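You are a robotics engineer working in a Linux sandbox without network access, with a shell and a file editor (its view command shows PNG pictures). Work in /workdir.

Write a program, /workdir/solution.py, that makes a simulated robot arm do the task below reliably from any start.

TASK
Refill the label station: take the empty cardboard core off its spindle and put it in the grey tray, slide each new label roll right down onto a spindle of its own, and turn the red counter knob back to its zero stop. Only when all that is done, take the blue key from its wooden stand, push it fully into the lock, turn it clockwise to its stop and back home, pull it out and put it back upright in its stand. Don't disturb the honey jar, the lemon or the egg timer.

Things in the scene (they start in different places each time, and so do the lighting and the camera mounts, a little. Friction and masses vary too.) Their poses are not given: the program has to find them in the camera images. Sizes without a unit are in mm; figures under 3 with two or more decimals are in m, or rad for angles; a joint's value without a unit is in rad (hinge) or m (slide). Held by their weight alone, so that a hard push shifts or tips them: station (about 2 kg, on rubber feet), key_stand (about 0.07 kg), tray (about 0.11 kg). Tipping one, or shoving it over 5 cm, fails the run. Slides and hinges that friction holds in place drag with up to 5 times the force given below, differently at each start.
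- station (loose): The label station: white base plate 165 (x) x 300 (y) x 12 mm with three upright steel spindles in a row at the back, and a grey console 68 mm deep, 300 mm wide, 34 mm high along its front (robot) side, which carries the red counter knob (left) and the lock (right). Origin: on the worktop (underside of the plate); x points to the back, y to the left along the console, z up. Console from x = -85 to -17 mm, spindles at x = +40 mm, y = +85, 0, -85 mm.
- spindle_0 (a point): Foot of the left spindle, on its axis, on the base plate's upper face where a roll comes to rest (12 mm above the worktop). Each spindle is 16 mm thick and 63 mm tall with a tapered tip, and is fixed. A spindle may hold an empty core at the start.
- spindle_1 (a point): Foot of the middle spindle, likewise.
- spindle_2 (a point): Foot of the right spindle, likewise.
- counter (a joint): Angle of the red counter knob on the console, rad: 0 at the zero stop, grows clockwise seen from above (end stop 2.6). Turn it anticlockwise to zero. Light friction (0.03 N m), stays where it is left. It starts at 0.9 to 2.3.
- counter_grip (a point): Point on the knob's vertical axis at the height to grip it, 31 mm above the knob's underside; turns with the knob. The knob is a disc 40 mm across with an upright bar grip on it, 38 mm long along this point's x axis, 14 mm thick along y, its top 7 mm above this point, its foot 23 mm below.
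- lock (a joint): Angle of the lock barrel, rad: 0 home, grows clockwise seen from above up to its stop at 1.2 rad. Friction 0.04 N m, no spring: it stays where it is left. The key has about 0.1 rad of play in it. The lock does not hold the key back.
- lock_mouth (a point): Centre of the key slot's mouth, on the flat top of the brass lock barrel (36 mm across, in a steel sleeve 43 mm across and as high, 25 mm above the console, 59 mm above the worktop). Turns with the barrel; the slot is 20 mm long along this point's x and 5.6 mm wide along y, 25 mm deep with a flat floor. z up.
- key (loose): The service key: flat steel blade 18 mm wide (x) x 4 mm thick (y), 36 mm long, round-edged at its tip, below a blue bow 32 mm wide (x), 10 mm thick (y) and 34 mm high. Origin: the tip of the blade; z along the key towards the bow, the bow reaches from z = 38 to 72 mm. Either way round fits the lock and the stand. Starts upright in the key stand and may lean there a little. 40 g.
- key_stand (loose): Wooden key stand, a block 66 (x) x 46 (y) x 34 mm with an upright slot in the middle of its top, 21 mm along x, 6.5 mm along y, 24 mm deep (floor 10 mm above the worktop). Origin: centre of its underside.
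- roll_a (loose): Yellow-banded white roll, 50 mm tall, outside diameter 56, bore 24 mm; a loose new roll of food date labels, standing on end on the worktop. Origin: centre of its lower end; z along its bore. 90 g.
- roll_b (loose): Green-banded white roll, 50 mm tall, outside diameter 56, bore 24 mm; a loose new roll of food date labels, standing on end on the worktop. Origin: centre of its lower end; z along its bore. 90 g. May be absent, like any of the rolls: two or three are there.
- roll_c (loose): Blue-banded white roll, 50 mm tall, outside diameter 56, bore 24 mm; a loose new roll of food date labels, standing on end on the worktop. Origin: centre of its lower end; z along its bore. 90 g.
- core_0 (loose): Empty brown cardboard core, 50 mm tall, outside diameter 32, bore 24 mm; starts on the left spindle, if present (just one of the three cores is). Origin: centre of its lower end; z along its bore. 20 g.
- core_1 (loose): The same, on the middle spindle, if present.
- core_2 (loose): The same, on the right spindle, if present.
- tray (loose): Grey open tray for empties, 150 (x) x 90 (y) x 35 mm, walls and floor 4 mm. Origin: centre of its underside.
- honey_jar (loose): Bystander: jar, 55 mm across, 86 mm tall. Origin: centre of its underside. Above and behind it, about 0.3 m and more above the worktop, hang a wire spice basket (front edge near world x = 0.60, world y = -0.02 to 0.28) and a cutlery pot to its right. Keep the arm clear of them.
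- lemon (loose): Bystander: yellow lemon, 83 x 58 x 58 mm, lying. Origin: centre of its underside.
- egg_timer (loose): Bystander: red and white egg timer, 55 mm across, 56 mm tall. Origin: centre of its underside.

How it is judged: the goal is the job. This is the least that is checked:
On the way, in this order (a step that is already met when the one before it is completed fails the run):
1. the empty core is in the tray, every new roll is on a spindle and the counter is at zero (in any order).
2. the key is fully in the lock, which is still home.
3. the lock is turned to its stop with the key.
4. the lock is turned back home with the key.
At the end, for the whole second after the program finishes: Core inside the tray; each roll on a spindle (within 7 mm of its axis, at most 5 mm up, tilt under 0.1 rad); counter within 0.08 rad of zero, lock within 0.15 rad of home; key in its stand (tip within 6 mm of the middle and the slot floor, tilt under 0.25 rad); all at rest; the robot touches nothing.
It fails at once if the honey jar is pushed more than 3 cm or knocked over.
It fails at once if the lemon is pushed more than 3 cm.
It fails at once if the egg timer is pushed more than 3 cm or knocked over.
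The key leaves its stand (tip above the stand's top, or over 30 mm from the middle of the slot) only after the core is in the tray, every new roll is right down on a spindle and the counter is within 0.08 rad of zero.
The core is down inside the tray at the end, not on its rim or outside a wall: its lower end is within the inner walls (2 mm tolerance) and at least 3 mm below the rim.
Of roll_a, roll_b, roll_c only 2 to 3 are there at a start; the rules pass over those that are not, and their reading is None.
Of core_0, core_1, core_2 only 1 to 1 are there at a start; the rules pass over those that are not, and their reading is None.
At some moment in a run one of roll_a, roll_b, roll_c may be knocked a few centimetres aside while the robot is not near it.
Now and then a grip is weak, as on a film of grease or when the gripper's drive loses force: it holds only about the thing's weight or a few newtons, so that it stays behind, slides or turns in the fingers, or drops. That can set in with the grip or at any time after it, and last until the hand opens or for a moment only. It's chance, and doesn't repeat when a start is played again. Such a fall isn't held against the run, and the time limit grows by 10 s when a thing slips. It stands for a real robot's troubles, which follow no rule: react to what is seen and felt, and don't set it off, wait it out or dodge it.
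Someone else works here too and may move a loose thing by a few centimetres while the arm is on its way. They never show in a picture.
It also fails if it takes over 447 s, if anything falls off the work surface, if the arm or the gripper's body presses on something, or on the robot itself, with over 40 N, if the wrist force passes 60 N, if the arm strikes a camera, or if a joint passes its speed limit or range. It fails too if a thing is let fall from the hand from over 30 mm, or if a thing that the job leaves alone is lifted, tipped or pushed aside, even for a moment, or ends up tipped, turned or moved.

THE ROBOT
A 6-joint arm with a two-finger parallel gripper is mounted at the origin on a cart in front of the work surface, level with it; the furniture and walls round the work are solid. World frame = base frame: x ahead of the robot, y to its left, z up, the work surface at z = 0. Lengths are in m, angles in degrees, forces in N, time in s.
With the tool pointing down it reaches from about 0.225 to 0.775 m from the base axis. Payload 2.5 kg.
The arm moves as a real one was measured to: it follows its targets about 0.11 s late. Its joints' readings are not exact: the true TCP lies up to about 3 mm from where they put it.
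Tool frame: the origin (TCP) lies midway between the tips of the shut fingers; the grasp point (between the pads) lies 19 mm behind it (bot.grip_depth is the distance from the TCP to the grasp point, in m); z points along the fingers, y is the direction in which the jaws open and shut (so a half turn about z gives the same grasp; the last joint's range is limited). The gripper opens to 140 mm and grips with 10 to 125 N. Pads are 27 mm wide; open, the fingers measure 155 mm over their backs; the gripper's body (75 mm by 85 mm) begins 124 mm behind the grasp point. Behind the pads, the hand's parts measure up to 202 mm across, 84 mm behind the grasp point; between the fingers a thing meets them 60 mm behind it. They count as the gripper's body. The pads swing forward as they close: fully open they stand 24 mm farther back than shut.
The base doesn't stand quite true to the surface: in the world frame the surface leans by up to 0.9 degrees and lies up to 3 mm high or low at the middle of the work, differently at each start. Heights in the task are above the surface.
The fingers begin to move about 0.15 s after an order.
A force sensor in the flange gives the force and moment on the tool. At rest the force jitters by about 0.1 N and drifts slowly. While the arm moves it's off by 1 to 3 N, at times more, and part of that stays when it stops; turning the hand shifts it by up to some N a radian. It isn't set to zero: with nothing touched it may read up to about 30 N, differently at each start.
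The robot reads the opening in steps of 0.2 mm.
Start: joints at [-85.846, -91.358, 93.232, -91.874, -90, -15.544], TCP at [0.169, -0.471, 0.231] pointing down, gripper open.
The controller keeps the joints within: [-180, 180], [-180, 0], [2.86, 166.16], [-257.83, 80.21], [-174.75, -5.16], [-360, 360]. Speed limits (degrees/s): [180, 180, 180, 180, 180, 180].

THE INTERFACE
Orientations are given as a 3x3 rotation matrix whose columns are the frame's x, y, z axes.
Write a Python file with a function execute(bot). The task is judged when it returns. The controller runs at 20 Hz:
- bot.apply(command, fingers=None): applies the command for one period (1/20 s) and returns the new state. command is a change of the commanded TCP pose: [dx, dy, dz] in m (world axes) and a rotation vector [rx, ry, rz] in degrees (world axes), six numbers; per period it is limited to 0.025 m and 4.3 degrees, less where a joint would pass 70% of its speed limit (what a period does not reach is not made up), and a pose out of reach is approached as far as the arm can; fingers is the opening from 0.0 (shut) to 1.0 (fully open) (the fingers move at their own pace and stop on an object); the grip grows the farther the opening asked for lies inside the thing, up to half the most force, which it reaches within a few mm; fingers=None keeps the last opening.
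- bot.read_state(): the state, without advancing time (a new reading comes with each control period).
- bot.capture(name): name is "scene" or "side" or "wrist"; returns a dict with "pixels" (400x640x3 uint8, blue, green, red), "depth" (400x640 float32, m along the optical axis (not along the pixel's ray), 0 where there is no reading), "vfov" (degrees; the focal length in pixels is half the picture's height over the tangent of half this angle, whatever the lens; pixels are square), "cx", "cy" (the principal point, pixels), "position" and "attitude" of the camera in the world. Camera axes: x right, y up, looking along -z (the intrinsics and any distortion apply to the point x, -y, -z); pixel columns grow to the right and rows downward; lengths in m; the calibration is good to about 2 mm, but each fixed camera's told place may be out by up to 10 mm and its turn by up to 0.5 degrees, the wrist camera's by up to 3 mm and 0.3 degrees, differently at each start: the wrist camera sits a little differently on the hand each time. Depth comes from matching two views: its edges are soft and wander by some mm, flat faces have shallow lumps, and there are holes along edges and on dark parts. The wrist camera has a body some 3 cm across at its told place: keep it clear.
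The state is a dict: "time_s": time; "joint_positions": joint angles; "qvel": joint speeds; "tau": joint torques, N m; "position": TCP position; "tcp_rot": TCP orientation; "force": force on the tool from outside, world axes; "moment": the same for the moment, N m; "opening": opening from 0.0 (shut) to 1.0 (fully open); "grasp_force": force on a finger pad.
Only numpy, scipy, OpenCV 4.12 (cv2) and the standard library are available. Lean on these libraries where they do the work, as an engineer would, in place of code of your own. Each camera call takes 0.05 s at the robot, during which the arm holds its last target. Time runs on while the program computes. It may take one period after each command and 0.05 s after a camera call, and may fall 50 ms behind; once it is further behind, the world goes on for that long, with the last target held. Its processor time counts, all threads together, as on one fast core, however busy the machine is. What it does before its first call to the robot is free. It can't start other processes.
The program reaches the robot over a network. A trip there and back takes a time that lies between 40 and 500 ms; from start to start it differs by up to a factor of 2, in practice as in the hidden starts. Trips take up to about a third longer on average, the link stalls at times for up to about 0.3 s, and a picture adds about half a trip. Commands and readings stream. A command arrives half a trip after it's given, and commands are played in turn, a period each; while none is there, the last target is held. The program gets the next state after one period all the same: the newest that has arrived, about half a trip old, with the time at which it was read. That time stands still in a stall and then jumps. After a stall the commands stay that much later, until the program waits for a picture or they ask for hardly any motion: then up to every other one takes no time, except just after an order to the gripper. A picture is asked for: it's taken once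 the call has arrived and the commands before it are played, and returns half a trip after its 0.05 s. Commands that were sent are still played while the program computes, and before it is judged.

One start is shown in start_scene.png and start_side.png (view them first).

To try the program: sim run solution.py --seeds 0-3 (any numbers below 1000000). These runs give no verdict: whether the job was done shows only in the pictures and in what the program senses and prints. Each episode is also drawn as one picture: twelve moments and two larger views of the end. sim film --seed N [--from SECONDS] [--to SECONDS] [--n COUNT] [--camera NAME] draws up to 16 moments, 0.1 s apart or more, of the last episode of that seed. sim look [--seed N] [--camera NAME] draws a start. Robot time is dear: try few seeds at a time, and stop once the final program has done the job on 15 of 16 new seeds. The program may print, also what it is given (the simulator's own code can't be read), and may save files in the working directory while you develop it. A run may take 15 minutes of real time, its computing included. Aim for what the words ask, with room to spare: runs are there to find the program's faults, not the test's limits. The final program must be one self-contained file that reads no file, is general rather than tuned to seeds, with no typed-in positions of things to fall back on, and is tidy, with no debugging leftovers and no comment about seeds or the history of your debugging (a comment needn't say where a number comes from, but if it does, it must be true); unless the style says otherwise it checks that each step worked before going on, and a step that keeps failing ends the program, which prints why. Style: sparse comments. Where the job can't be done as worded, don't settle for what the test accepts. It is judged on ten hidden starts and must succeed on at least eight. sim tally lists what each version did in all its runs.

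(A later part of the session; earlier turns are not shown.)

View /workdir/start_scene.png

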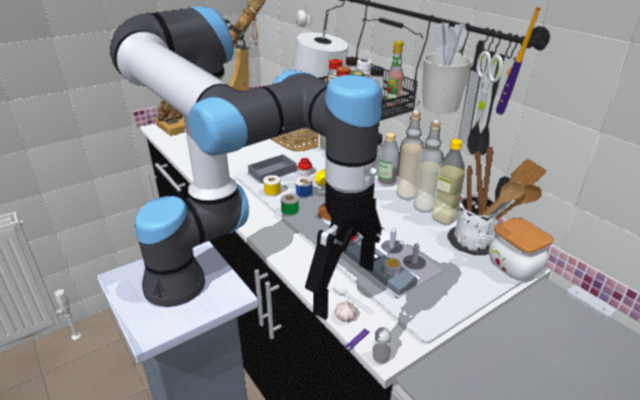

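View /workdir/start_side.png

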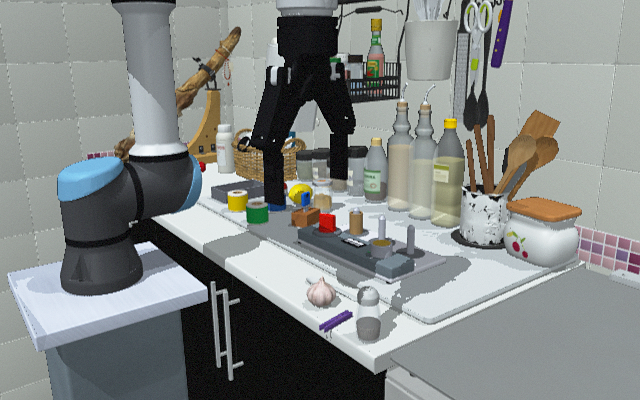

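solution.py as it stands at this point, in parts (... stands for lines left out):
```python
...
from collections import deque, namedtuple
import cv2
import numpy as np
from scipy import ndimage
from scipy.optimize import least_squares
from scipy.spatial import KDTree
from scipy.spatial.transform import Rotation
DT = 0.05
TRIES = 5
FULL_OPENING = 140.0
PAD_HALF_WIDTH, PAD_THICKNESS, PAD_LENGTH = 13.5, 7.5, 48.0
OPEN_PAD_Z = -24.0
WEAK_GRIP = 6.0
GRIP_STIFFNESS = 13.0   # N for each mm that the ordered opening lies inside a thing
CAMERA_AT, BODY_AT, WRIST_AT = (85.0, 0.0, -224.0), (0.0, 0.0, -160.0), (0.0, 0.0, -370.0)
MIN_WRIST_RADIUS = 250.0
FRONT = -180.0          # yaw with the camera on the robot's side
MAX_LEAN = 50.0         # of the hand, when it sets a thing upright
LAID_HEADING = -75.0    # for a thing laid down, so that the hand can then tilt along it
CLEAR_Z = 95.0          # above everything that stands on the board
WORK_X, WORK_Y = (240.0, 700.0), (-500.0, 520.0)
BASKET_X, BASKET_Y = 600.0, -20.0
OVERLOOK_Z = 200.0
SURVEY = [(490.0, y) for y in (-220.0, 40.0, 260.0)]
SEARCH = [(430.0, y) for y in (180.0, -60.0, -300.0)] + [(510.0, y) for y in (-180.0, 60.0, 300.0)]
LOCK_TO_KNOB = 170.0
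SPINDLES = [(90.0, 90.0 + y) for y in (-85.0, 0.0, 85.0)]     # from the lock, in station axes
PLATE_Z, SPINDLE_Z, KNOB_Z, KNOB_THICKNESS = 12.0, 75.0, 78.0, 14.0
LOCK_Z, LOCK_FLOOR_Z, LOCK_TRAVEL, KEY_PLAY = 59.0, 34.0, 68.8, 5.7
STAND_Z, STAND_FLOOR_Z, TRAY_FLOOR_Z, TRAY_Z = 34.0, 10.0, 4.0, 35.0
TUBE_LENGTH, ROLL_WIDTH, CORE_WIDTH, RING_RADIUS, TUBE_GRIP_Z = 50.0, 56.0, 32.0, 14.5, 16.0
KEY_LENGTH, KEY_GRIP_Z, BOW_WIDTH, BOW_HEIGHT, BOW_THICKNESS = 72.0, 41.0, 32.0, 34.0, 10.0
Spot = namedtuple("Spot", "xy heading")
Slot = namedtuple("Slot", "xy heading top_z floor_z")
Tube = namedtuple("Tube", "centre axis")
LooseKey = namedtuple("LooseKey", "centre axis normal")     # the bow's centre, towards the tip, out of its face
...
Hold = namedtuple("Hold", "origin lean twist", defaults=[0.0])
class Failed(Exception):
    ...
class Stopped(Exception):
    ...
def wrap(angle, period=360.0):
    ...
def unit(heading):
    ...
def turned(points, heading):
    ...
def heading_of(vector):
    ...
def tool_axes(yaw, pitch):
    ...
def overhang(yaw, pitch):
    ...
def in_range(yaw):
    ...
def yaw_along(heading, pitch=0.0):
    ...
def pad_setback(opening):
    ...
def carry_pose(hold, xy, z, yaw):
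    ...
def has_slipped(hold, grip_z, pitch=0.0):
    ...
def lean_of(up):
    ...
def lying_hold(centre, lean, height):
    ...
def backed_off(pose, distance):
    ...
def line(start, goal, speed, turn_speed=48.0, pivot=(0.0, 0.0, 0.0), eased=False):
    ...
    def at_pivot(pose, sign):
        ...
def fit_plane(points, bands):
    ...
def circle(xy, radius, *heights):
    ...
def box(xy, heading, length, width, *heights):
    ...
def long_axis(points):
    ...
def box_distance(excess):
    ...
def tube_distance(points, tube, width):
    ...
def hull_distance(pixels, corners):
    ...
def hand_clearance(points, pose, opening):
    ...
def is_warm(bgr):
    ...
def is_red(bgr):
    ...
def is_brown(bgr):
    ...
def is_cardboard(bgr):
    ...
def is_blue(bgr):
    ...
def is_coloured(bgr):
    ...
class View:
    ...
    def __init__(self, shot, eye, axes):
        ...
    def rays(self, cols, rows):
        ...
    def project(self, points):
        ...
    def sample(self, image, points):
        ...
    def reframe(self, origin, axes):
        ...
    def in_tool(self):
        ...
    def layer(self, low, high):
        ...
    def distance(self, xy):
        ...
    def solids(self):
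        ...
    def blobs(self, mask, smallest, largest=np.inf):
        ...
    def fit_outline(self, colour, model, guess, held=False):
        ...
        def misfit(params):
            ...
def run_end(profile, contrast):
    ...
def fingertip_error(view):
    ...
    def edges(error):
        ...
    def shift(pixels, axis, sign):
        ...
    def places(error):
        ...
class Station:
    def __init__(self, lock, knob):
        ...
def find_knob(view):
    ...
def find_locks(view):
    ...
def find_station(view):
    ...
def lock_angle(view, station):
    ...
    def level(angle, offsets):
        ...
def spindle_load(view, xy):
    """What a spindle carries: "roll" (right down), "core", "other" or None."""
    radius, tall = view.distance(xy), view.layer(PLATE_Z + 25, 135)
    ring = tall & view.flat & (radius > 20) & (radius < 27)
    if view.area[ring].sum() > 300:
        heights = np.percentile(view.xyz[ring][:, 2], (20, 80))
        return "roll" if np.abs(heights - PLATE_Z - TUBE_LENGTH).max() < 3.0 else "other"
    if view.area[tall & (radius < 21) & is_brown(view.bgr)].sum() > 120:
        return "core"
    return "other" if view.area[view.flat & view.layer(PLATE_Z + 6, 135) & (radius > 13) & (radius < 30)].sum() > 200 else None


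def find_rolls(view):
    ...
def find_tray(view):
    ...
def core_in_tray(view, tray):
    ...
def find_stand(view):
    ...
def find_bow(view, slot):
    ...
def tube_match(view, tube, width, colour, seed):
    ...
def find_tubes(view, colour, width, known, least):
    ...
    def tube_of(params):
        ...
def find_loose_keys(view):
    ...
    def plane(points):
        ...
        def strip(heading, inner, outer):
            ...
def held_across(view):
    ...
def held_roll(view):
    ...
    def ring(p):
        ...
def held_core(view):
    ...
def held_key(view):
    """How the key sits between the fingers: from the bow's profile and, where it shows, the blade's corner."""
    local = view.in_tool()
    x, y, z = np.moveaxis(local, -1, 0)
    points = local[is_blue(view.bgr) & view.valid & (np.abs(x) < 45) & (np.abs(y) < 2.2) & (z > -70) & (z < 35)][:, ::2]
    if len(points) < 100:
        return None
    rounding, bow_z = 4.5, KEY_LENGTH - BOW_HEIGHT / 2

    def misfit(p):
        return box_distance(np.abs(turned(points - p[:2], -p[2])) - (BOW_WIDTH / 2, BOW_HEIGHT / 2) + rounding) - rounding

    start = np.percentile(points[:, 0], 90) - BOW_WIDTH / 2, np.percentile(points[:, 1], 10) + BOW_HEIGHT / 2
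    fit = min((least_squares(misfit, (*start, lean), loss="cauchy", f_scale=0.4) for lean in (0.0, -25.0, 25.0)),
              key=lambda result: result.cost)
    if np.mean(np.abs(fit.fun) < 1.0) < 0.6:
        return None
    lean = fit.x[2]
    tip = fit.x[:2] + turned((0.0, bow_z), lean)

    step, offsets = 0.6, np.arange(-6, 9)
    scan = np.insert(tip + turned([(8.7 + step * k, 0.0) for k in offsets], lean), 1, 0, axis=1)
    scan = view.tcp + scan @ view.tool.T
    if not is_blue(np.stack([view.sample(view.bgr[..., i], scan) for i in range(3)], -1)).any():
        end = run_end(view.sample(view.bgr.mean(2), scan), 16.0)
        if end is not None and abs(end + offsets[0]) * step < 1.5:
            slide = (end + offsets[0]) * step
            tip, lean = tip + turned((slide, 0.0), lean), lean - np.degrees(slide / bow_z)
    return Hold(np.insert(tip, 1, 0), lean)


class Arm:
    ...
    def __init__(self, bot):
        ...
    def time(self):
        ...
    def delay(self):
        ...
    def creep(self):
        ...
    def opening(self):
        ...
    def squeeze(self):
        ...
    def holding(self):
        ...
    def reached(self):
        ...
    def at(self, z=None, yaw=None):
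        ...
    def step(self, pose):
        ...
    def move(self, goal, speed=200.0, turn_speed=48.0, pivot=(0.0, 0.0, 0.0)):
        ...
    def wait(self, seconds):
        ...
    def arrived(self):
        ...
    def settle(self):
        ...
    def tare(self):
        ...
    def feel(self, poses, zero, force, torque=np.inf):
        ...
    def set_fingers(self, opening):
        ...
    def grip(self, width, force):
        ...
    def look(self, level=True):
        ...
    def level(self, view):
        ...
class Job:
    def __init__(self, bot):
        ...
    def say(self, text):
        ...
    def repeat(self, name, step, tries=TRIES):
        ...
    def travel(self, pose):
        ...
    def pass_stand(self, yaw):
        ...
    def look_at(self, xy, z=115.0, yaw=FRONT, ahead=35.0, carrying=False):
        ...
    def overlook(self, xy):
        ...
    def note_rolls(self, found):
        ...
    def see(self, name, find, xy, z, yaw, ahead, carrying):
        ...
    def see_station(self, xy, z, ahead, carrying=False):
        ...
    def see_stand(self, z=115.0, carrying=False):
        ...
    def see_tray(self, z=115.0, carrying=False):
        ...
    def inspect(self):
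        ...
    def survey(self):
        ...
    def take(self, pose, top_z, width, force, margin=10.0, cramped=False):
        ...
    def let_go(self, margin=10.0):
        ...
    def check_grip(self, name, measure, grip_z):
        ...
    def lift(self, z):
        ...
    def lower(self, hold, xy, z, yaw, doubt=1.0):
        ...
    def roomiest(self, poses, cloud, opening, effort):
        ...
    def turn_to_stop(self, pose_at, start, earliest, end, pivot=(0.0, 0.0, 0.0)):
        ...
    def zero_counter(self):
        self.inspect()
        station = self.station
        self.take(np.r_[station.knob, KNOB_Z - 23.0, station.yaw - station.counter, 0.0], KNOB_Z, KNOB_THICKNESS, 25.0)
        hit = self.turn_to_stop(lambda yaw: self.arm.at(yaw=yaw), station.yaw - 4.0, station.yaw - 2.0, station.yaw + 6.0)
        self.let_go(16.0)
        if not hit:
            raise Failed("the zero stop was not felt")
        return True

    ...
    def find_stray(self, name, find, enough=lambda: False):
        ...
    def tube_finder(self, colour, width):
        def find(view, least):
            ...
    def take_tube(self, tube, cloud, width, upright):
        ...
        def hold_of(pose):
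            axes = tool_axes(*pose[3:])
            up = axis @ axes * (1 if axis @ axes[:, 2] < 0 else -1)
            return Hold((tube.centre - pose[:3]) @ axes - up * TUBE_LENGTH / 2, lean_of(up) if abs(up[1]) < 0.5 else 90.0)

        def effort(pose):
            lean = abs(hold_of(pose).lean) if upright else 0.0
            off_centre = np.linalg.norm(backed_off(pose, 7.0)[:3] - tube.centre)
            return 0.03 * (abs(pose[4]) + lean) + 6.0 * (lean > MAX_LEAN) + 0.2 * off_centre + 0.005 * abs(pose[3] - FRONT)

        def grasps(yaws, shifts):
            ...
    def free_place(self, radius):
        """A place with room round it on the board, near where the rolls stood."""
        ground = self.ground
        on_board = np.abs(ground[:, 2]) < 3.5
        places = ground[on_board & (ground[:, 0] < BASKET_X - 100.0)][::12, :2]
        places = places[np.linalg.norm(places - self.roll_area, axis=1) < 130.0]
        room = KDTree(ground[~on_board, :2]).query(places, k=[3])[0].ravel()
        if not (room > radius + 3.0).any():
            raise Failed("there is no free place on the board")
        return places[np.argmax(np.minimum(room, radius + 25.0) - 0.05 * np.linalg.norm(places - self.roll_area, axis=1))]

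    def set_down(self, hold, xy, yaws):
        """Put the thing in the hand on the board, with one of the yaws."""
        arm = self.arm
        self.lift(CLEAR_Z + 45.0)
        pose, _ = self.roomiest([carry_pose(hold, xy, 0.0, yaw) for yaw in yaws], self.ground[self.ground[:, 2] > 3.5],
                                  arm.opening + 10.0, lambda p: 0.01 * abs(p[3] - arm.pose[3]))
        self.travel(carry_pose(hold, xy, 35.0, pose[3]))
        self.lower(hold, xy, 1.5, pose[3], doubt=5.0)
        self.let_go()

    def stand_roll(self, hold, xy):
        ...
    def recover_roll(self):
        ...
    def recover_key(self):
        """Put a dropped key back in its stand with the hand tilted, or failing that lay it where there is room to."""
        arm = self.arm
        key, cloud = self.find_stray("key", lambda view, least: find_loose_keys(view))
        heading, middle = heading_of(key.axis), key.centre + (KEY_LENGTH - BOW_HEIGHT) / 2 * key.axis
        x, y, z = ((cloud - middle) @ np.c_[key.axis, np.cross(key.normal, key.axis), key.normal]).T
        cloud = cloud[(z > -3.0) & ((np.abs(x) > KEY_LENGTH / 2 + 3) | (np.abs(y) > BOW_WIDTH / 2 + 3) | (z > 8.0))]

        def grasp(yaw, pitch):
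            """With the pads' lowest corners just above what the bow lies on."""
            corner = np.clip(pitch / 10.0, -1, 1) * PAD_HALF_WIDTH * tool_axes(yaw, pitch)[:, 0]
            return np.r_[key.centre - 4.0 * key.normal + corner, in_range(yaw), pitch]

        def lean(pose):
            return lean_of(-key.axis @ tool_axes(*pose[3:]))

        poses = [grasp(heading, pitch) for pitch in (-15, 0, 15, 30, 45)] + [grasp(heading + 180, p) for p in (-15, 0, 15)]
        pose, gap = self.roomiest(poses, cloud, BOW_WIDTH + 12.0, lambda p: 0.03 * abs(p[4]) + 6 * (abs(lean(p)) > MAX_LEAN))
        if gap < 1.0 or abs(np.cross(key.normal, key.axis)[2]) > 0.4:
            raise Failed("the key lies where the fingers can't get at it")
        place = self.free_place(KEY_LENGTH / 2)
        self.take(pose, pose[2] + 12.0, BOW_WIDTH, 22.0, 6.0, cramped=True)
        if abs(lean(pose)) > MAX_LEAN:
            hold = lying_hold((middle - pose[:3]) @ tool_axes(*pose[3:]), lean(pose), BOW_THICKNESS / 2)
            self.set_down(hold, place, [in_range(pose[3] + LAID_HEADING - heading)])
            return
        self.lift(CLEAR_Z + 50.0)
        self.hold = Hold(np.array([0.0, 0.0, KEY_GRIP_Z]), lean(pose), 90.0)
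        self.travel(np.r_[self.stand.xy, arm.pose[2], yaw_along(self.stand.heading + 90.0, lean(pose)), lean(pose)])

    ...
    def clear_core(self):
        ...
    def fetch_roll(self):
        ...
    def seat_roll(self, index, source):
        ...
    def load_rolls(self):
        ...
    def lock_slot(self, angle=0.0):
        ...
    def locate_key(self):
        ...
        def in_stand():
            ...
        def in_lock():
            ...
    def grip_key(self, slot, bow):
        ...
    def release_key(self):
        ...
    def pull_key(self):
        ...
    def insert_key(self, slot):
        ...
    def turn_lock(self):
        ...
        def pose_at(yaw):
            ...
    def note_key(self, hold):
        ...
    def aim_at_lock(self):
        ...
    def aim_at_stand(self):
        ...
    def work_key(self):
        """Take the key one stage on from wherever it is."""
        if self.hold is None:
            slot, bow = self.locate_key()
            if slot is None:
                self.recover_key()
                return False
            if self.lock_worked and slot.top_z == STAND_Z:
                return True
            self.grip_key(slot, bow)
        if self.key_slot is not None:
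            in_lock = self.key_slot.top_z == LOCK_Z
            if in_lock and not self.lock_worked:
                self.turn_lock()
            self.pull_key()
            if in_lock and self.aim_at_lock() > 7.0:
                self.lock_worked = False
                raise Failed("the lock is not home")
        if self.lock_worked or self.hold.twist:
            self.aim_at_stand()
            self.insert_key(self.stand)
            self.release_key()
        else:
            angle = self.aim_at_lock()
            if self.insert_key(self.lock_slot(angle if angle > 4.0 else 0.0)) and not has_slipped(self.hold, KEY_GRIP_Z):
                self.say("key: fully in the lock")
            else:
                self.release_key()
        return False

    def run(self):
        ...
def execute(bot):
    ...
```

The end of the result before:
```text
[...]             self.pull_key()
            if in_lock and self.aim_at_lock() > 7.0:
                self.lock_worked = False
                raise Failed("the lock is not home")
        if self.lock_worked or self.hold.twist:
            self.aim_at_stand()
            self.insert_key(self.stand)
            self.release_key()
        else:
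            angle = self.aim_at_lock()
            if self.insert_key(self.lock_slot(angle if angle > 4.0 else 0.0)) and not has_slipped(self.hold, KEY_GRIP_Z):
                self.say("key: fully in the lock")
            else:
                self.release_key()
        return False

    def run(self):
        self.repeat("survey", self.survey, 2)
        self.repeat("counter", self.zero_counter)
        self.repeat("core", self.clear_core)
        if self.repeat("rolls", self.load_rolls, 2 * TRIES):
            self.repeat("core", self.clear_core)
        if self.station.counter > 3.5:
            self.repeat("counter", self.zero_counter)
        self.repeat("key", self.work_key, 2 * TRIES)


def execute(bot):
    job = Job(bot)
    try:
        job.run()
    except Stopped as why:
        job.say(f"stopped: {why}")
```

```bash
cd /workdir && cp solution.py dev/v3.py && python3 - <<'E'
s=open('solution.py').read()
def r(a,b):
    global s
    assert s.count(a)==1,(a,s.count(a))
    s=s.replace(a,b)
r('''    return "other" if view.area[view.flat & view.layer(PLATE_Z + 6, 135) & (radius > 13) & (radius < 30)].sum() > 200 else None
''','''    clutter = view.flat & view.layer(PLATE_Z + 6, 135) & (radius > 13) & (radius < 30)
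    return "other" if view.area[clutter].sum() > 200 else None
''')
r('''    points = local[is_blue(view.bgr) & view.valid & (np.abs(x) < 45) & (np.abs(y) < 2.2) & (z > -70) & (z < 35)][:, ::2]
''','''    section = (np.abs(x) < 45) & (np.abs(y) < 2.2) & (z > -70) & (z < 35)
    points = local[is_blue(view.bgr) & view.valid & section][:, ::2]
''')
r('''        return box_distance(np.abs(turned(points - p[:2], -p[2])) - (BOW_WIDTH / 2, BOW_HEIGHT / 2) + rounding) - rounding
''','''        excess = np.abs(turned(points - p[:2], -p[2])) - (BOW_WIDTH / 2, BOW_HEIGHT / 2)
        return box_distance(excess + rounding) - rounding
''')
r('''        station = self.station
        self.take(np.r_[station.knob, KNOB_Z - 23.0, station.yaw - station.counter, 0.0], KNOB_Z, KNOB_THICKNESS, 25.0)
        hit = self.turn_to_stop(lambda yaw: self.arm.at(yaw=yaw), station.yaw - 4.0, station.yaw - 2.0, station.yaw + 6.0)
''','''        station, zero = self.station, self.station.yaw
        self.take(np.r_[station.knob, KNOB_Z - 23.0, zero - station.counter, 0.0], KNOB_Z, KNOB_THICKNESS, 25.0)
        hit = self.turn_to_stop(lambda yaw: self.arm.at(yaw=yaw), zero - 4.0, zero - 2.0, zero + 6.0)
''')
r('''            return Hold((tube.centre - pose[:3]) @ axes - up * TUBE_LENGTH / 2, lean_of(up) if abs(up[1]) < 0.5 else 90.0)
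''','''            lower_end = (tube.centre - pose[:3]) @ axes - up * TUBE_LENGTH / 2
            return Hold(lower_end, lean_of(up) if abs(up[1]) < 0.5 else 90.0)
''')
r('''            return 0.03 * (abs(pose[4]) + lean) + 6.0 * (lean > MAX_LEAN) + 0.2 * off_centre + 0.005 * abs(pose[3] - FRONT)
''','''            turning = 0.03 * (abs(pose[4]) + lean) + 0.005 * abs(pose[3] - FRONT)
            return turning + 6.0 * (lean > MAX_LEAN) + 0.2 * off_centre
''')
r('''        return places[np.argmax(np.minimum(room, radius + 25.0) - 0.05 * np.linalg.norm(places - self.roll_area, axis=1))]
''','''        detour = np.linalg.norm(places - self.roll_area, axis=1)
        return places[np.argmax(np.minimum(room, radius + 25.0) - 0.05 * detour)]
''')
r('''                                  arm.opening + 10.0, lambda p''','''                                arm.opening + 10.0, lambda p''')
r('''        poses = [grasp(heading, pitch) for pitch in (-15, 0, 15, 30, 45)] + [grasp(heading + 180, p) for p in (-15, 0, 15)]
        pose, gap = self.roomiest(poses, cloud, BOW_WIDTH + 12.0, lambda p: 0.03 * abs(p[4]) + 6 * (abs(lean(p)) > MAX_LEAN))
''','''        poses = [grasp(heading, pitch) for pitch in (-15, 0, 15, 30, 45)]
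        poses += [grasp(heading + 180, pitch) for pitch in (-15, 0, 15)]
        pose, gap = self.roomiest(poses, cloud, BOW_WIDTH + 12.0,
                                  lambda p: 0.03 * abs(p[4]) + 6 * (abs(lean(p)) > MAX_LEAN))
''')
r('''            if self.insert_key(self.lock_slot(angle if angle > 4.0 else 0.0)) and not has_slipped(self.hold, KEY_GRIP_Z):
''','''            seated = self.insert_key(self.lock_slot(angle if angle > 4.0 else 0.0))
            if seated and not has_slipped(self.hold, KEY_GRIP_Z):
''')
open('solution.py','w').write(s)
E
awk 'length>120{print FILENAME":"NR": "length}' solution.py; python3 -m pyflakes solution.py 2>&1 | head; python3 - <<'E'
import ast,re
s=open('/workdir/solution.py').read()
t=ast.parse(s)
names=set()
for n in ast.walk(t):
    if isinstance(n,(ast.FunctionDef,ast.ClassDef)): names.add(n.name)
    if isinstance(n,ast.Name) and isinstance(n.ctx,ast.Store): names.add(n.id)
    if isinstance(n,ast.Attribute) and isinstance(n.ctx,ast.Store): names.add(n.attr)
for n in sorted(names):
    if len(re.findall(r'\b'+n+r'\b',s))<2: print('once',n)
E
sim tally | tail -30
```

```text
once execute
version 1, dev/probe0.py: 1 runs, on seeds 1; peak wrist force 1 N, highest fall 0 mm, largest shift of a thing to be left alone 0 mm
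version 2, dev/probe1.py: 3 runs, on seeds 1-3; peak wrist force 2 N, highest fall 0 mm, largest shift of a thing to be left alone 0 mm
version 3, dev/rec.py: 6 runs, on seeds 1-6; peak wrist force 21 N, highest fall 0 mm, largest shift of a thing to be left alone 0 mm
version 4, dev/ib.py: 1 runs, on seeds 2; peak wrist force 22 N, highest fall 45 mm, largest shift of a thing to be left alone 1 mm
version 5, dev/ia.py: 1 runs, on seeds 1; peak wrist force 17 N, highest fall 87 mm, largest shift of a thing to be left alone 0 mm
version 6, dev/ib.py: 3 runs, on seeds 2; peak wrist force 62 N, highest fall 46 mm, largest shift of a thing to be left alone 3 mm
version 7, dev/ia.py: 1 runs, on seeds 1; peak wrist force 22 N, highest fall 70 mm, largest shift of a thing to be left alone 0 mm
version 8, dev/ia.py: 1 runs, on seeds 1; peak wrist force 11 N, highest fall 63 mm, largest shift of a thing to be left alone 0 mm
version 9, dev/ia.py: 1 runs, on seeds 7; peak wrist force 9 N, highest fall 74 mm, largest shift of a thing to be left alone 0 mm
version 10, dev/ib.py: 1 runs, on seeds 2; peak wrist force 17 N, highest fall 0 mm, largest shift of a thing to be left alone 0 mm
version 11, dev/rec.py: 6 runs, on seeds 7-12; peak wrist force 44 N, highest fall 46 mm, largest shift of a thing to be left alone 13 mm
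version 12, dev/ik.py: 1 runs, on seeds 2; peak wrist force 18 N, highest fall 24 mm, largest shift of a thing to be left alone 0 mm
The program as it stands hasn't run.
```

```bash
cd /workdir && mkdir -p logs && time sim run solution.py --seeds 20-23 2>&1 | tee logs/20-23.txt
```

```text
seed 20: ran (174.61 s, 5.04 s of it while the program computed)
  peaks (forces smoothed over 0.04 s; joint_speed as a share of its limit): {'wrist_N': 12.19, 'joint_speed': 0.57}; upsets: ['roll_a was moved 26 mm at 5.2 s']
  printed:
    [  8.7 s] survey: done
    [ 24.1 s] counter: done
    [ 47.7 s] core: done
    [ 70.6 s] rolls: 1 of 3 on
    [ 94.9 s] rolls: 2 of 3 on
    [120.1 s] rolls: 3 of 3 on
    [120.1 s] rolls: done
    [142.0 s] key: fully in the lock
    [147.1 s] key: felt the lock reach its stop, with the key turned 77 degrees
    [153.2 s] key: felt the lock reach home, with the key turned -9 degrees
    [172.9 s] key: done
seed 21: ran (155.86 s, 4.88 s of it while the program computed)
  peaks (forces smoothed over 0.04 s; joint_speed as a share of its limit): {'wrist_N': 13.88, 'joint_speed': 0.57}; upsets: ['roll_a knocked at 51.5 s']
  printed:
    [  7.8 s] survey: done
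    [ 21.4 s] counter: done
    [ 41.2 s] core: done
    [ 61.9 s] rolls: 1 of 3 on
    [ 83.1 s] rolls: 2 of 3 on
    [105.0 s] rolls: 3 of 3 on
    [105.0 s] rolls: done
    [125.7 s] key: fully in the lock
    [130.4 s] key: felt the lock reach its stop, with the key turned 77 degrees
    [135.4 s] key: felt the lock reach home, with the key turned -9 degrees
    [154.3 s] key: done
seed 22: ran (178.27 s, 4.76 s of it while the program computed)
  peaks (forces smoothed over 0.04 s; joint_speed as a share of its limit): {'wrist_N': 12.57, 'joint_speed': 0.57}
  printed:
    [  9.1 s] survey: done
    [ 26.3 s] counter: done
    [ 49.0 s] core: done
    [ 74.0 s] rolls: 1 of 3 on
    [ 98.2 s] rolls: 2 of 3 on
    [123.7 s] rolls: 3 of 3 on
    [123.7 s] rolls: done
    [146.1 s] key: fully in the lock
    [151.8 s] key: felt the lock reach its stop, with the key turned 77 degrees
    [157.2 s] key: felt the lock reach home, with the key turned -9 degrees
    [176.6 s] key: done
seed 23: ran (222.2 s, 12.2 s of it while the program computed)
  peaks (forces smoothed over 0.04 s; joint_speed as a share of its limit): {'wrist_N': 22.39, 'joint_speed': 0.57}; upsets: ['roll_b was moved 27 mm at 4.8 s', 'roll_c knocked at 36.3 s']
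  printed:
    [  8.3 s] survey: done
    [ 25.2 s] counter: done
    [ 46.5 s] core: done
    [ 69.4 s] rolls: 1 of 2 on
    [ 73.3 s] rolls: a roll is not where it was
    [153.7 s] rolls: 2 of 2 on
    [157.3 s] rolls: done
    [165.8 s] core: done
    [188.8 s] key: fully in the lock
    [194.0 s] key: felt the lock reach its stop, with the key turned 77 degrees
    [199.8 s] key: felt the lock reach home, with the key turned -9 degrees
    [220.5 s] key: done
seed 20 drawn, picture: /workdir/pics/film_30_20.png
seed 21 drawn, picture: /workdir/pics/film_30_21.png
seed 22 drawn, picture: /workdir/pics/film_30_22.png
seed 23 drawn, picture: /workdir/pics/film_30_23.png
4 run

real	9m35.629s
user	0m0.046s
sys	0m0.019s
```

View /workdir/pics/film_30_23.png

View /workdir/pics/film_30_20.png

```bash
cd /workdir && sim tally | tail -4; sim --help 2>&1 | head -30; ls /tmp/bash_jobs.*/ | wc -l; grep -l "seed 7:" /tmp/bash_jobs.*/*/stdout 2>/dev/null | xargs -I{} grep -H -A1 -E "^seed (7|8|9|10|11|12):" {} | cut -c1-420
```

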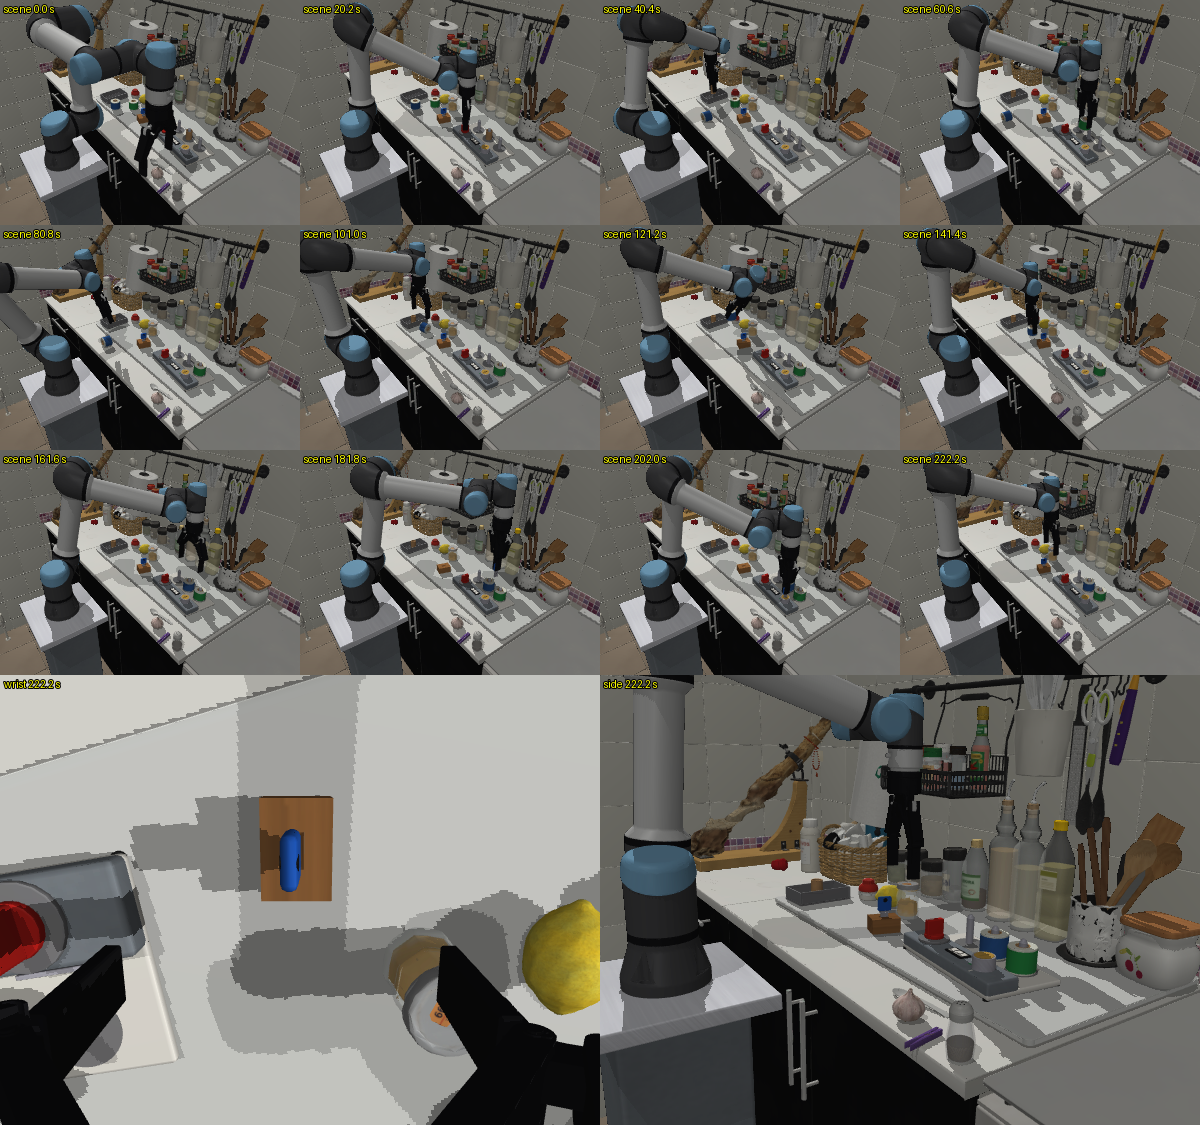

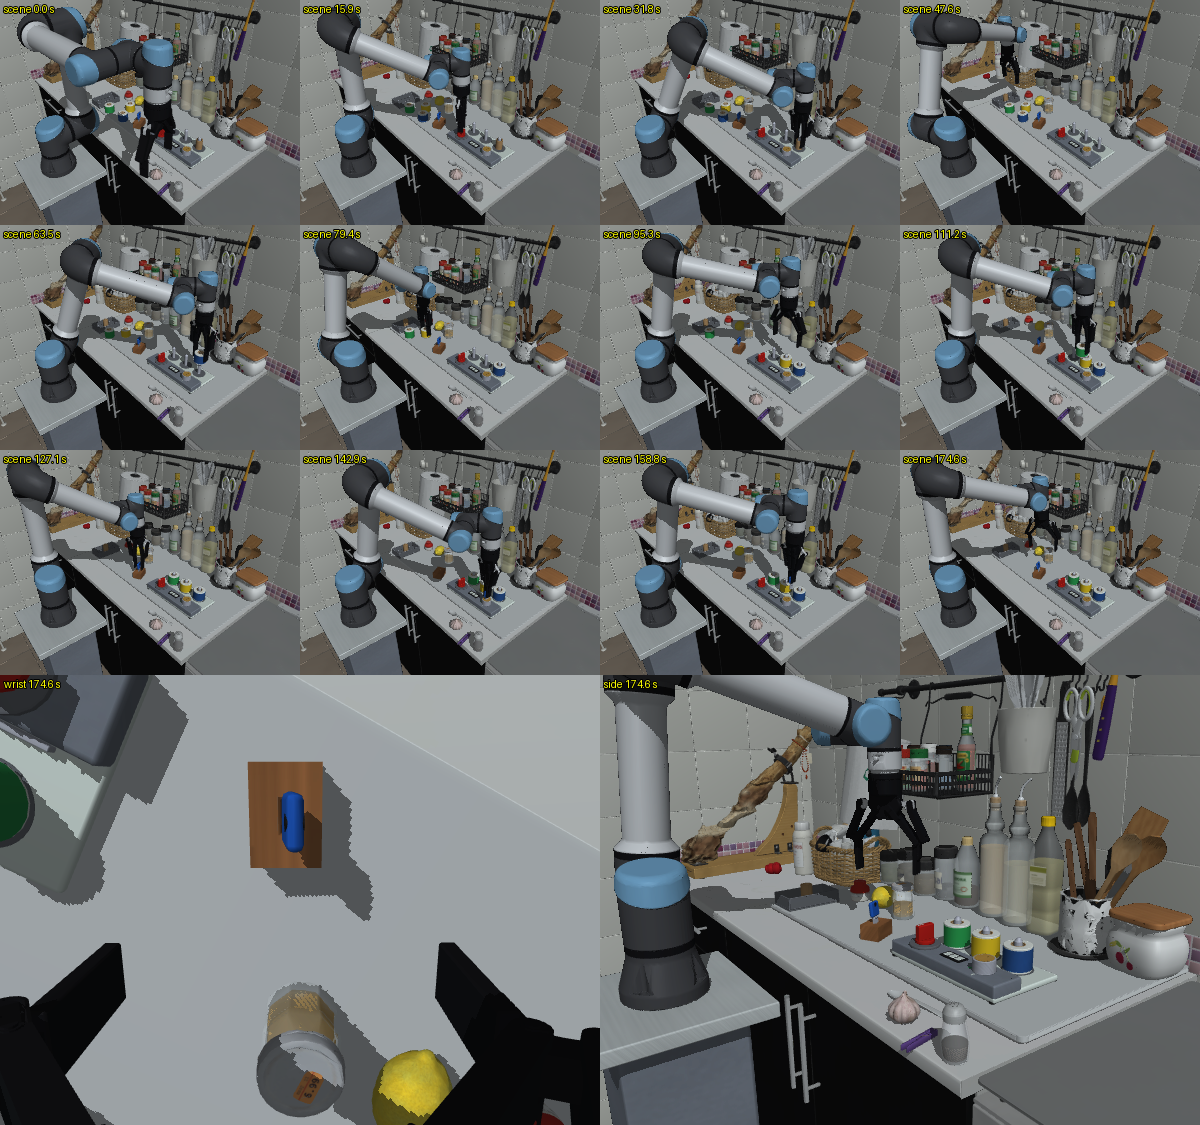

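```text
version 10, dev/ib.py: 1 runs, on seeds 2; peak wrist force 17 N, highest fall 0 mm, largest shift of a thing to be left alone 0 mm
version 11, dev/rec.py: 6 runs, on seeds 7-12; peak wrist force 44 N, highest fall 46 mm, largest shift of a thing to be left alone 13 mm
version 12, dev/ik.py: 1 runs, on seeds 2; peak wrist force 18 N, highest fall 24 mm, largest shift of a thing to be left alone 0 mm
version 13, solution.py as it stands: 4 runs, on seeds 20-23; peak wrist force 22 N, highest fall 0 mm, largest shift of a thing to be left alone 0 mm
usage: sim [-h] {run,look,film,tally} ...

positional arguments:
  {run,look,film,tally}

options:
  -h, --help            show this help message and exit
1
```

```bash
cd /workdir && ls -lt data pics | head -70; ls *.txt *.log dev 2>/dev/null; cat dev/off.py; cat dev/rec.py
```

```bash
cd /workdir && sim run solution.py --seeds 24-27 2>&1 | tee logs/24-27.txt; sim tally | tail -1
```

```text
pics:
total 25908
-rw-r--r-- 1 agent agent  693660 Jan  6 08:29 film_30_23.png
-rw-r--r-- 1 agent agent  803636 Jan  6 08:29 film_30_22.png
-rw-r--r-- 1 agent agent  718982 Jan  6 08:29 film_30_21.png
-rw-r--r-- 1 agent agent  740465 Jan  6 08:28 film_30_20.png
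-rw-r--r-- 1 agent agent  685375 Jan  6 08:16 film_23_2.png
-rw-r--r-- 1 agent agent  716259 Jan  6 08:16 film_26_12.png
-rw-r--r-- 1 agent agent  701572 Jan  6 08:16 film_26_11.png
-rw-r--r-- 1 agent agent  686307 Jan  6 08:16 film_26_10.png
-rw-r--r-- 1 agent agent  754005 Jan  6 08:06 film_22_9.png
-rw-r--r-- 1 agent agent  786910 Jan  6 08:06 film_22_8.png
-rw-r--r-- 1 agent agent  772149 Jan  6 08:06 film_22_7.png
-rw-r--r-- 1 agent agent  683207 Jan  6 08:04 film_19_2.png
-rw-r--r-- 1 agent agent  980816 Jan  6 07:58 a.png
-rw-r--r-- 1 agent agent  670510 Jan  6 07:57 film_18_2.png
-rw-r--r-- 1 agent agent  824031 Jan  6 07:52 film_17_7.png
-rw-r--r-- 1 agent agent  725958 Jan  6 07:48 film_15_1.png
-rw-r--r-- 1 agent agent  706812 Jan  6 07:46 film_16_2.png
-rw-r--r-- 1 agent agent  496583 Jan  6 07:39 part_0_2.png
-rw-r--r-- 1 agent agent  684919 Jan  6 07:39 film_13_1.png
-rw-r--r-- 1 agent agent  716025 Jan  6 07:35 film_14_2.png
-rw-r--r-- 1 agent agent  691448 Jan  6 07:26 film_12_1.png
-rw-r--r-- 1 agent agent  694529 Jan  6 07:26 film_11_2.png
-rw-r--r-- 1 agent agent  793453 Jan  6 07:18 film_10_6.png
-rw-r--r-- 1 agent agent  786022 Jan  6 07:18 film_10_5.png
-rw-r--r-- 1 agent agent  776666 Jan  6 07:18 film_10_4.png
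-rw-r--r-- 1 agent agent  660633 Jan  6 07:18 film_10_3.png
-rw-r--r-- 1 agent agent 1426349 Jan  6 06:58 b.png
-rw-r--r-- 1 agent agent  688666 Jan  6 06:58 film_6_2.png
-rw-r--r-- 1 agent agent  692099 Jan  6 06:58 film_6_1.png
-rw-r--r-- 1 agent agent  568255 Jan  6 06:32 c.png
-rw-r--r-- 1 agent agent  635053 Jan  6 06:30 film_4_3.png
-rw-r--r-- 1 agent agent  661952 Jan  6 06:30 film_4_2.png
-rw-r--r-- 1 agent agent  668277 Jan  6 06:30 film_4_1.png
-rw-r--r-- 1 agent agent 1290215 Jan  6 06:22 t.png
-rw-r--r-- 1 agent agent  621442 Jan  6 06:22 film_1_1.png
-rw-r--r-- 1 agent agent  252303 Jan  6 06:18 look_1.png

data:
total 557468
-rw-r--r-- 1 agent agent 21699913 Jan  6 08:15 0808_386.pkl
-rw-r--r-- 1 agent agent 23645433 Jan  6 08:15 0808_374.pkl
-rw-r--r-- 1 agent agent 18603249 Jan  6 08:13 0808_363.pkl
-rw-r--r-- 1 agent agent 14274756 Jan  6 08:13 0808_373.pkl
-rw-r--r-- 1 agent agent 20658153 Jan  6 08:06 0800_662.pkl
-rw-r--r-- 1 agent agent 18730740 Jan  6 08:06 0800_316.pkl
-rw-r--r-- 1 agent agent 16088059 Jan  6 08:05 0800_792.pkl
-rw-r--r-- 1 agent agent 15199013 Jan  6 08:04 0800_386.pkl
-rw-r--r-- 1 agent agent 37516727 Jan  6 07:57 0749_386.pkl
-rw-r--r-- 1 agent agent 25748749 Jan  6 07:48 0742_236.pkl
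-rw-r--r-- 1 agent agent 49819016 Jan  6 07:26 0720_236.pkl
-rw-r--r-- 1 agent agent 40671570 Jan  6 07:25 0720_386.pkl
-rw-r--r-- 1 agent agent 41422292 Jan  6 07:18 0711_625.pkl
-rw-r--r-- 1 agent agent 41386404 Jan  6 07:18 0711_473.pkl
-rw-r--r-- 1 agent agent 41453587 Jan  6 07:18 0711_492.pkl
-rw-r--r-- 1 agent agent 41310025 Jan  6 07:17 0711_904.pkl
-rw-r--r-- 1 agent agent 37968433 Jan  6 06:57 0647_386.pkl
-rw-r--r-- 1 agent agent 28328222 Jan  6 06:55 0647_236.pkl
-rw-r--r-- 1 agent agent 30900478 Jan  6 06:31 s3.pkl
-rw-r--r-- 1 agent agent  5377785 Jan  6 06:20 p0.pkl
a.log
b.log

dev:
an1.py
an2.py
an3.py
ia.py
ib.py
ik.py
inj.py
off.py
probe0.py
probe1.py
rec.py
t1.py
t10.py
t2.py
t3.py
t4.py
t5.py
t6.py
t7.py
t8.py
t9.py
util.py
v1.py
v3.py
import sys,pickle,time;sys.path.insert(0,'/workdir');sys.path.insert(0,'/workdir/dev')
import numpy as np,cv2
import solution as S
np.set_printoptions(precision=2,suppress=True,linewidth=200,legacy='1.25')
class Fake:
    def __init__(s,shots): s.shots=shots; s.i=0
    def read_state(s): return s.shots[s.i]['state']
    def capture(s,n): return s.shots[s.i]
def load(tag):
    shots,log=pickle.load(open('/workdir/data/%s.pkl'%tag,'rb'))
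    for c in shots:
        if c['depth'].dtype==np.uint8: c['depth']=cv2.imdecode(c['depth'],-1).astype('f')/20000; c['pixels']=cv2.imdecode(c['pixels'],-1)
    return shots,log
def views(tag,only=None):
    shots,log=load(tag)
    f=Fake(shots); arm=S.Arm(f); arm.settle=lambda:0; arm.arrived=lambda:True
    for i,c in enumerate(shots):
        if c['name']!='wrist' or (only is not None and i>5 and i not in only): continue
        f.i=i; v=arm.look()
        if only is None or i in only: yield i,arm,v
"""Development wrapper: runs solution.py and records pictures and states."""
import cv2, sys, time, pickle, traceback, importlib.util, numpy as np
class Rec:
    def __init__(s,bot): s.b=bot; s.log=[]; s.shots=[]; s.grip_depth=bot.grip_depth; s.tc=0
    def read_state(s): return s.b.read_state()
    def apply(s,c,f=None):
        st=s.b.apply(c,f); s.log.append((np.array(c),f,st)); return st
    def capture(s,n):
        t=time.time(); c=s.b.capture(n); s.tc+=time.time()-t
        s.shots.append(dict(c,name=n,state=s.b.read_state())); return c
def load():
    sp=importlib.util.spec_from_file_location('sol','/workdir/solution.py'); m=importlib.util.module_from_spec(sp); sp.loader.exec_module(m); return m
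def run(bot,fn):
    np.set_printoptions(precision=2,suppress=True,linewidth=200,legacy='1.25')
    r=Rec(bot); t=time.time(); tag=time.strftime('%H%M')+'_%03d'%(abs(bot.read_state()['force'][0])*1000%1000)
    try: fn(r)
    except Exception: print(traceback.format_exc())
    print('tag',tag,'shots',len(r.shots),'real',round(time.time()-t),'in captures',round(r.tc))
    for c in r.shots:
        c['depth']=cv2.imencode('.png',(np.clip(c['depth'],0,3)*20000).astype(np.uint16),[16,1])[1]; c['pixels']=cv2.imencode('.png',c['pixels'],[16,1])[1]
    pickle.dump((r.shots,r.log),open('/workdir/data/%s.pkl'%tag,'wb'))
def execute(bot): run(bot,load().execute)
```

```text
seed 24: ran (157.81 s, 4.68 s of it while the program computed)
  peaks (forces smoothed over 0.04 s; joint_speed as a share of its limit): {'wrist_N': 18.91, 'joint_speed': 0.57}; upsets: ['roll_a was moved 35 mm at 6.7 s', 'roll_b knocked at 32.8 s']
  printed:
    [  8.1 s] survey: done
    [ 23.2 s] counter: done
    [ 44.0 s] core: done
    [ 66.1 s] rolls: 1 of 3 on
    [ 87.7 s] rolls: 2 of 3 on
    [110.2 s] rolls: 3 of 3 on
    [110.2 s] rolls: done
    [128.9 s] key: fully in the lock
    [134.4 s] key: felt the lock reach its stop, with the key turned 78 degrees
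    [140.1 s] key: felt the lock reach home, with the key turned -9 degrees
    [156.3 s] key: done
seed 25: ran (175.04 s, 4.6 s of it while the program computed)
  peaks (forces smoothed over 0.04 s; joint_speed as a share of its limit): {'wrist_N': 17.29, 'joint_speed': 0.57}
  printed:
    [  9.2 s] survey: done
    [ 24.6 s] counter: done
    [ 47.1 s] core: done
    [ 70.9 s] rolls: 1 of 3 on
    [ 95.0 s] rolls: 2 of 3 on
    [120.4 s] rolls: 3 of 3 on
    [120.4 s] rolls: done
    [142.0 s] key: fully in the lock
    [147.8 s] key: felt the lock reach its stop, with the key turned 77 degrees
    [153.8 s] key: felt the lock reach home, with the key turned -9 degrees
    [173.4 s] key: done
seed 26: ran (219.34 s, 9.93 s of it while the program computed)
  peaks (forces smoothed over 0.04 s; joint_speed as a share of its limit): {'wrist_N': 27.8, 'joint_speed': 0.57}; upsets: ['roll_a knocked at 60.1 s']
  printed:
    [  8.4 s] survey: done
    [ 24.6 s] counter: done
    [ 45.1 s] core: done
    [ 66.6 s] rolls: 1 of 3 on
    [ 88.8 s] rolls: 2 of 3 on
    [ 92.6 s] rolls: a roll is not where it was
    [166.9 s] rolls: 3 of 3 on
    [166.9 s] rolls: done
    [171.9 s] core: done
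    [191.4 s] key: fully in the lock
    [196.0 s] key: felt the lock reach its stop, with the key turned 76 degrees
    [201.1 s] key: felt the lock reach home, with the key turned -9 degrees
    [217.8 s] key: done
seed 27: ran (157.05 s, 4.92 s of it while the program computed)
  peaks (forces smoothed over 0.04 s; joint_speed as a share of its limit): {'wrist_N': 11.47, 'joint_speed': 0.57}; upsets: ['roll_a was moved 32 mm at 4.7 s']
  printed:
    [  8.0 s] survey: done
    [ 24.9 s] counter: done
    [ 45.3 s] core: done
    [ 66.8 s] rolls: 1 of 3 on
    [ 88.0 s] rolls: 2 of 3 on
    [111.1 s] rolls: 3 of 3 on
    [111.1 s] rolls: done
    [130.0 s] key: fully in the lock
    [134.7 s] key: felt the lock reach its stop, with the key turned 77 degrees
    [139.8 s] key: felt the lock reach home, with the key turned -9 degrees
    [155.5 s] key: done
seed 24 drawn, picture: /workdir/pics/film_34_24.png
seed 25 drawn, picture: /workdir/pics/film_34_25.png
seed 26 drawn, picture: /workdir/pics/film_34_26.png
seed 27 drawn, picture: /workdir/pics/film_34_27.png
4 run
version 13, solution.py as it stands: 8 runs, on seeds 20-27; peak wrist force 28 N, highest fall 0 mm, largest shift of a thing to be left alone 0 mm
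```

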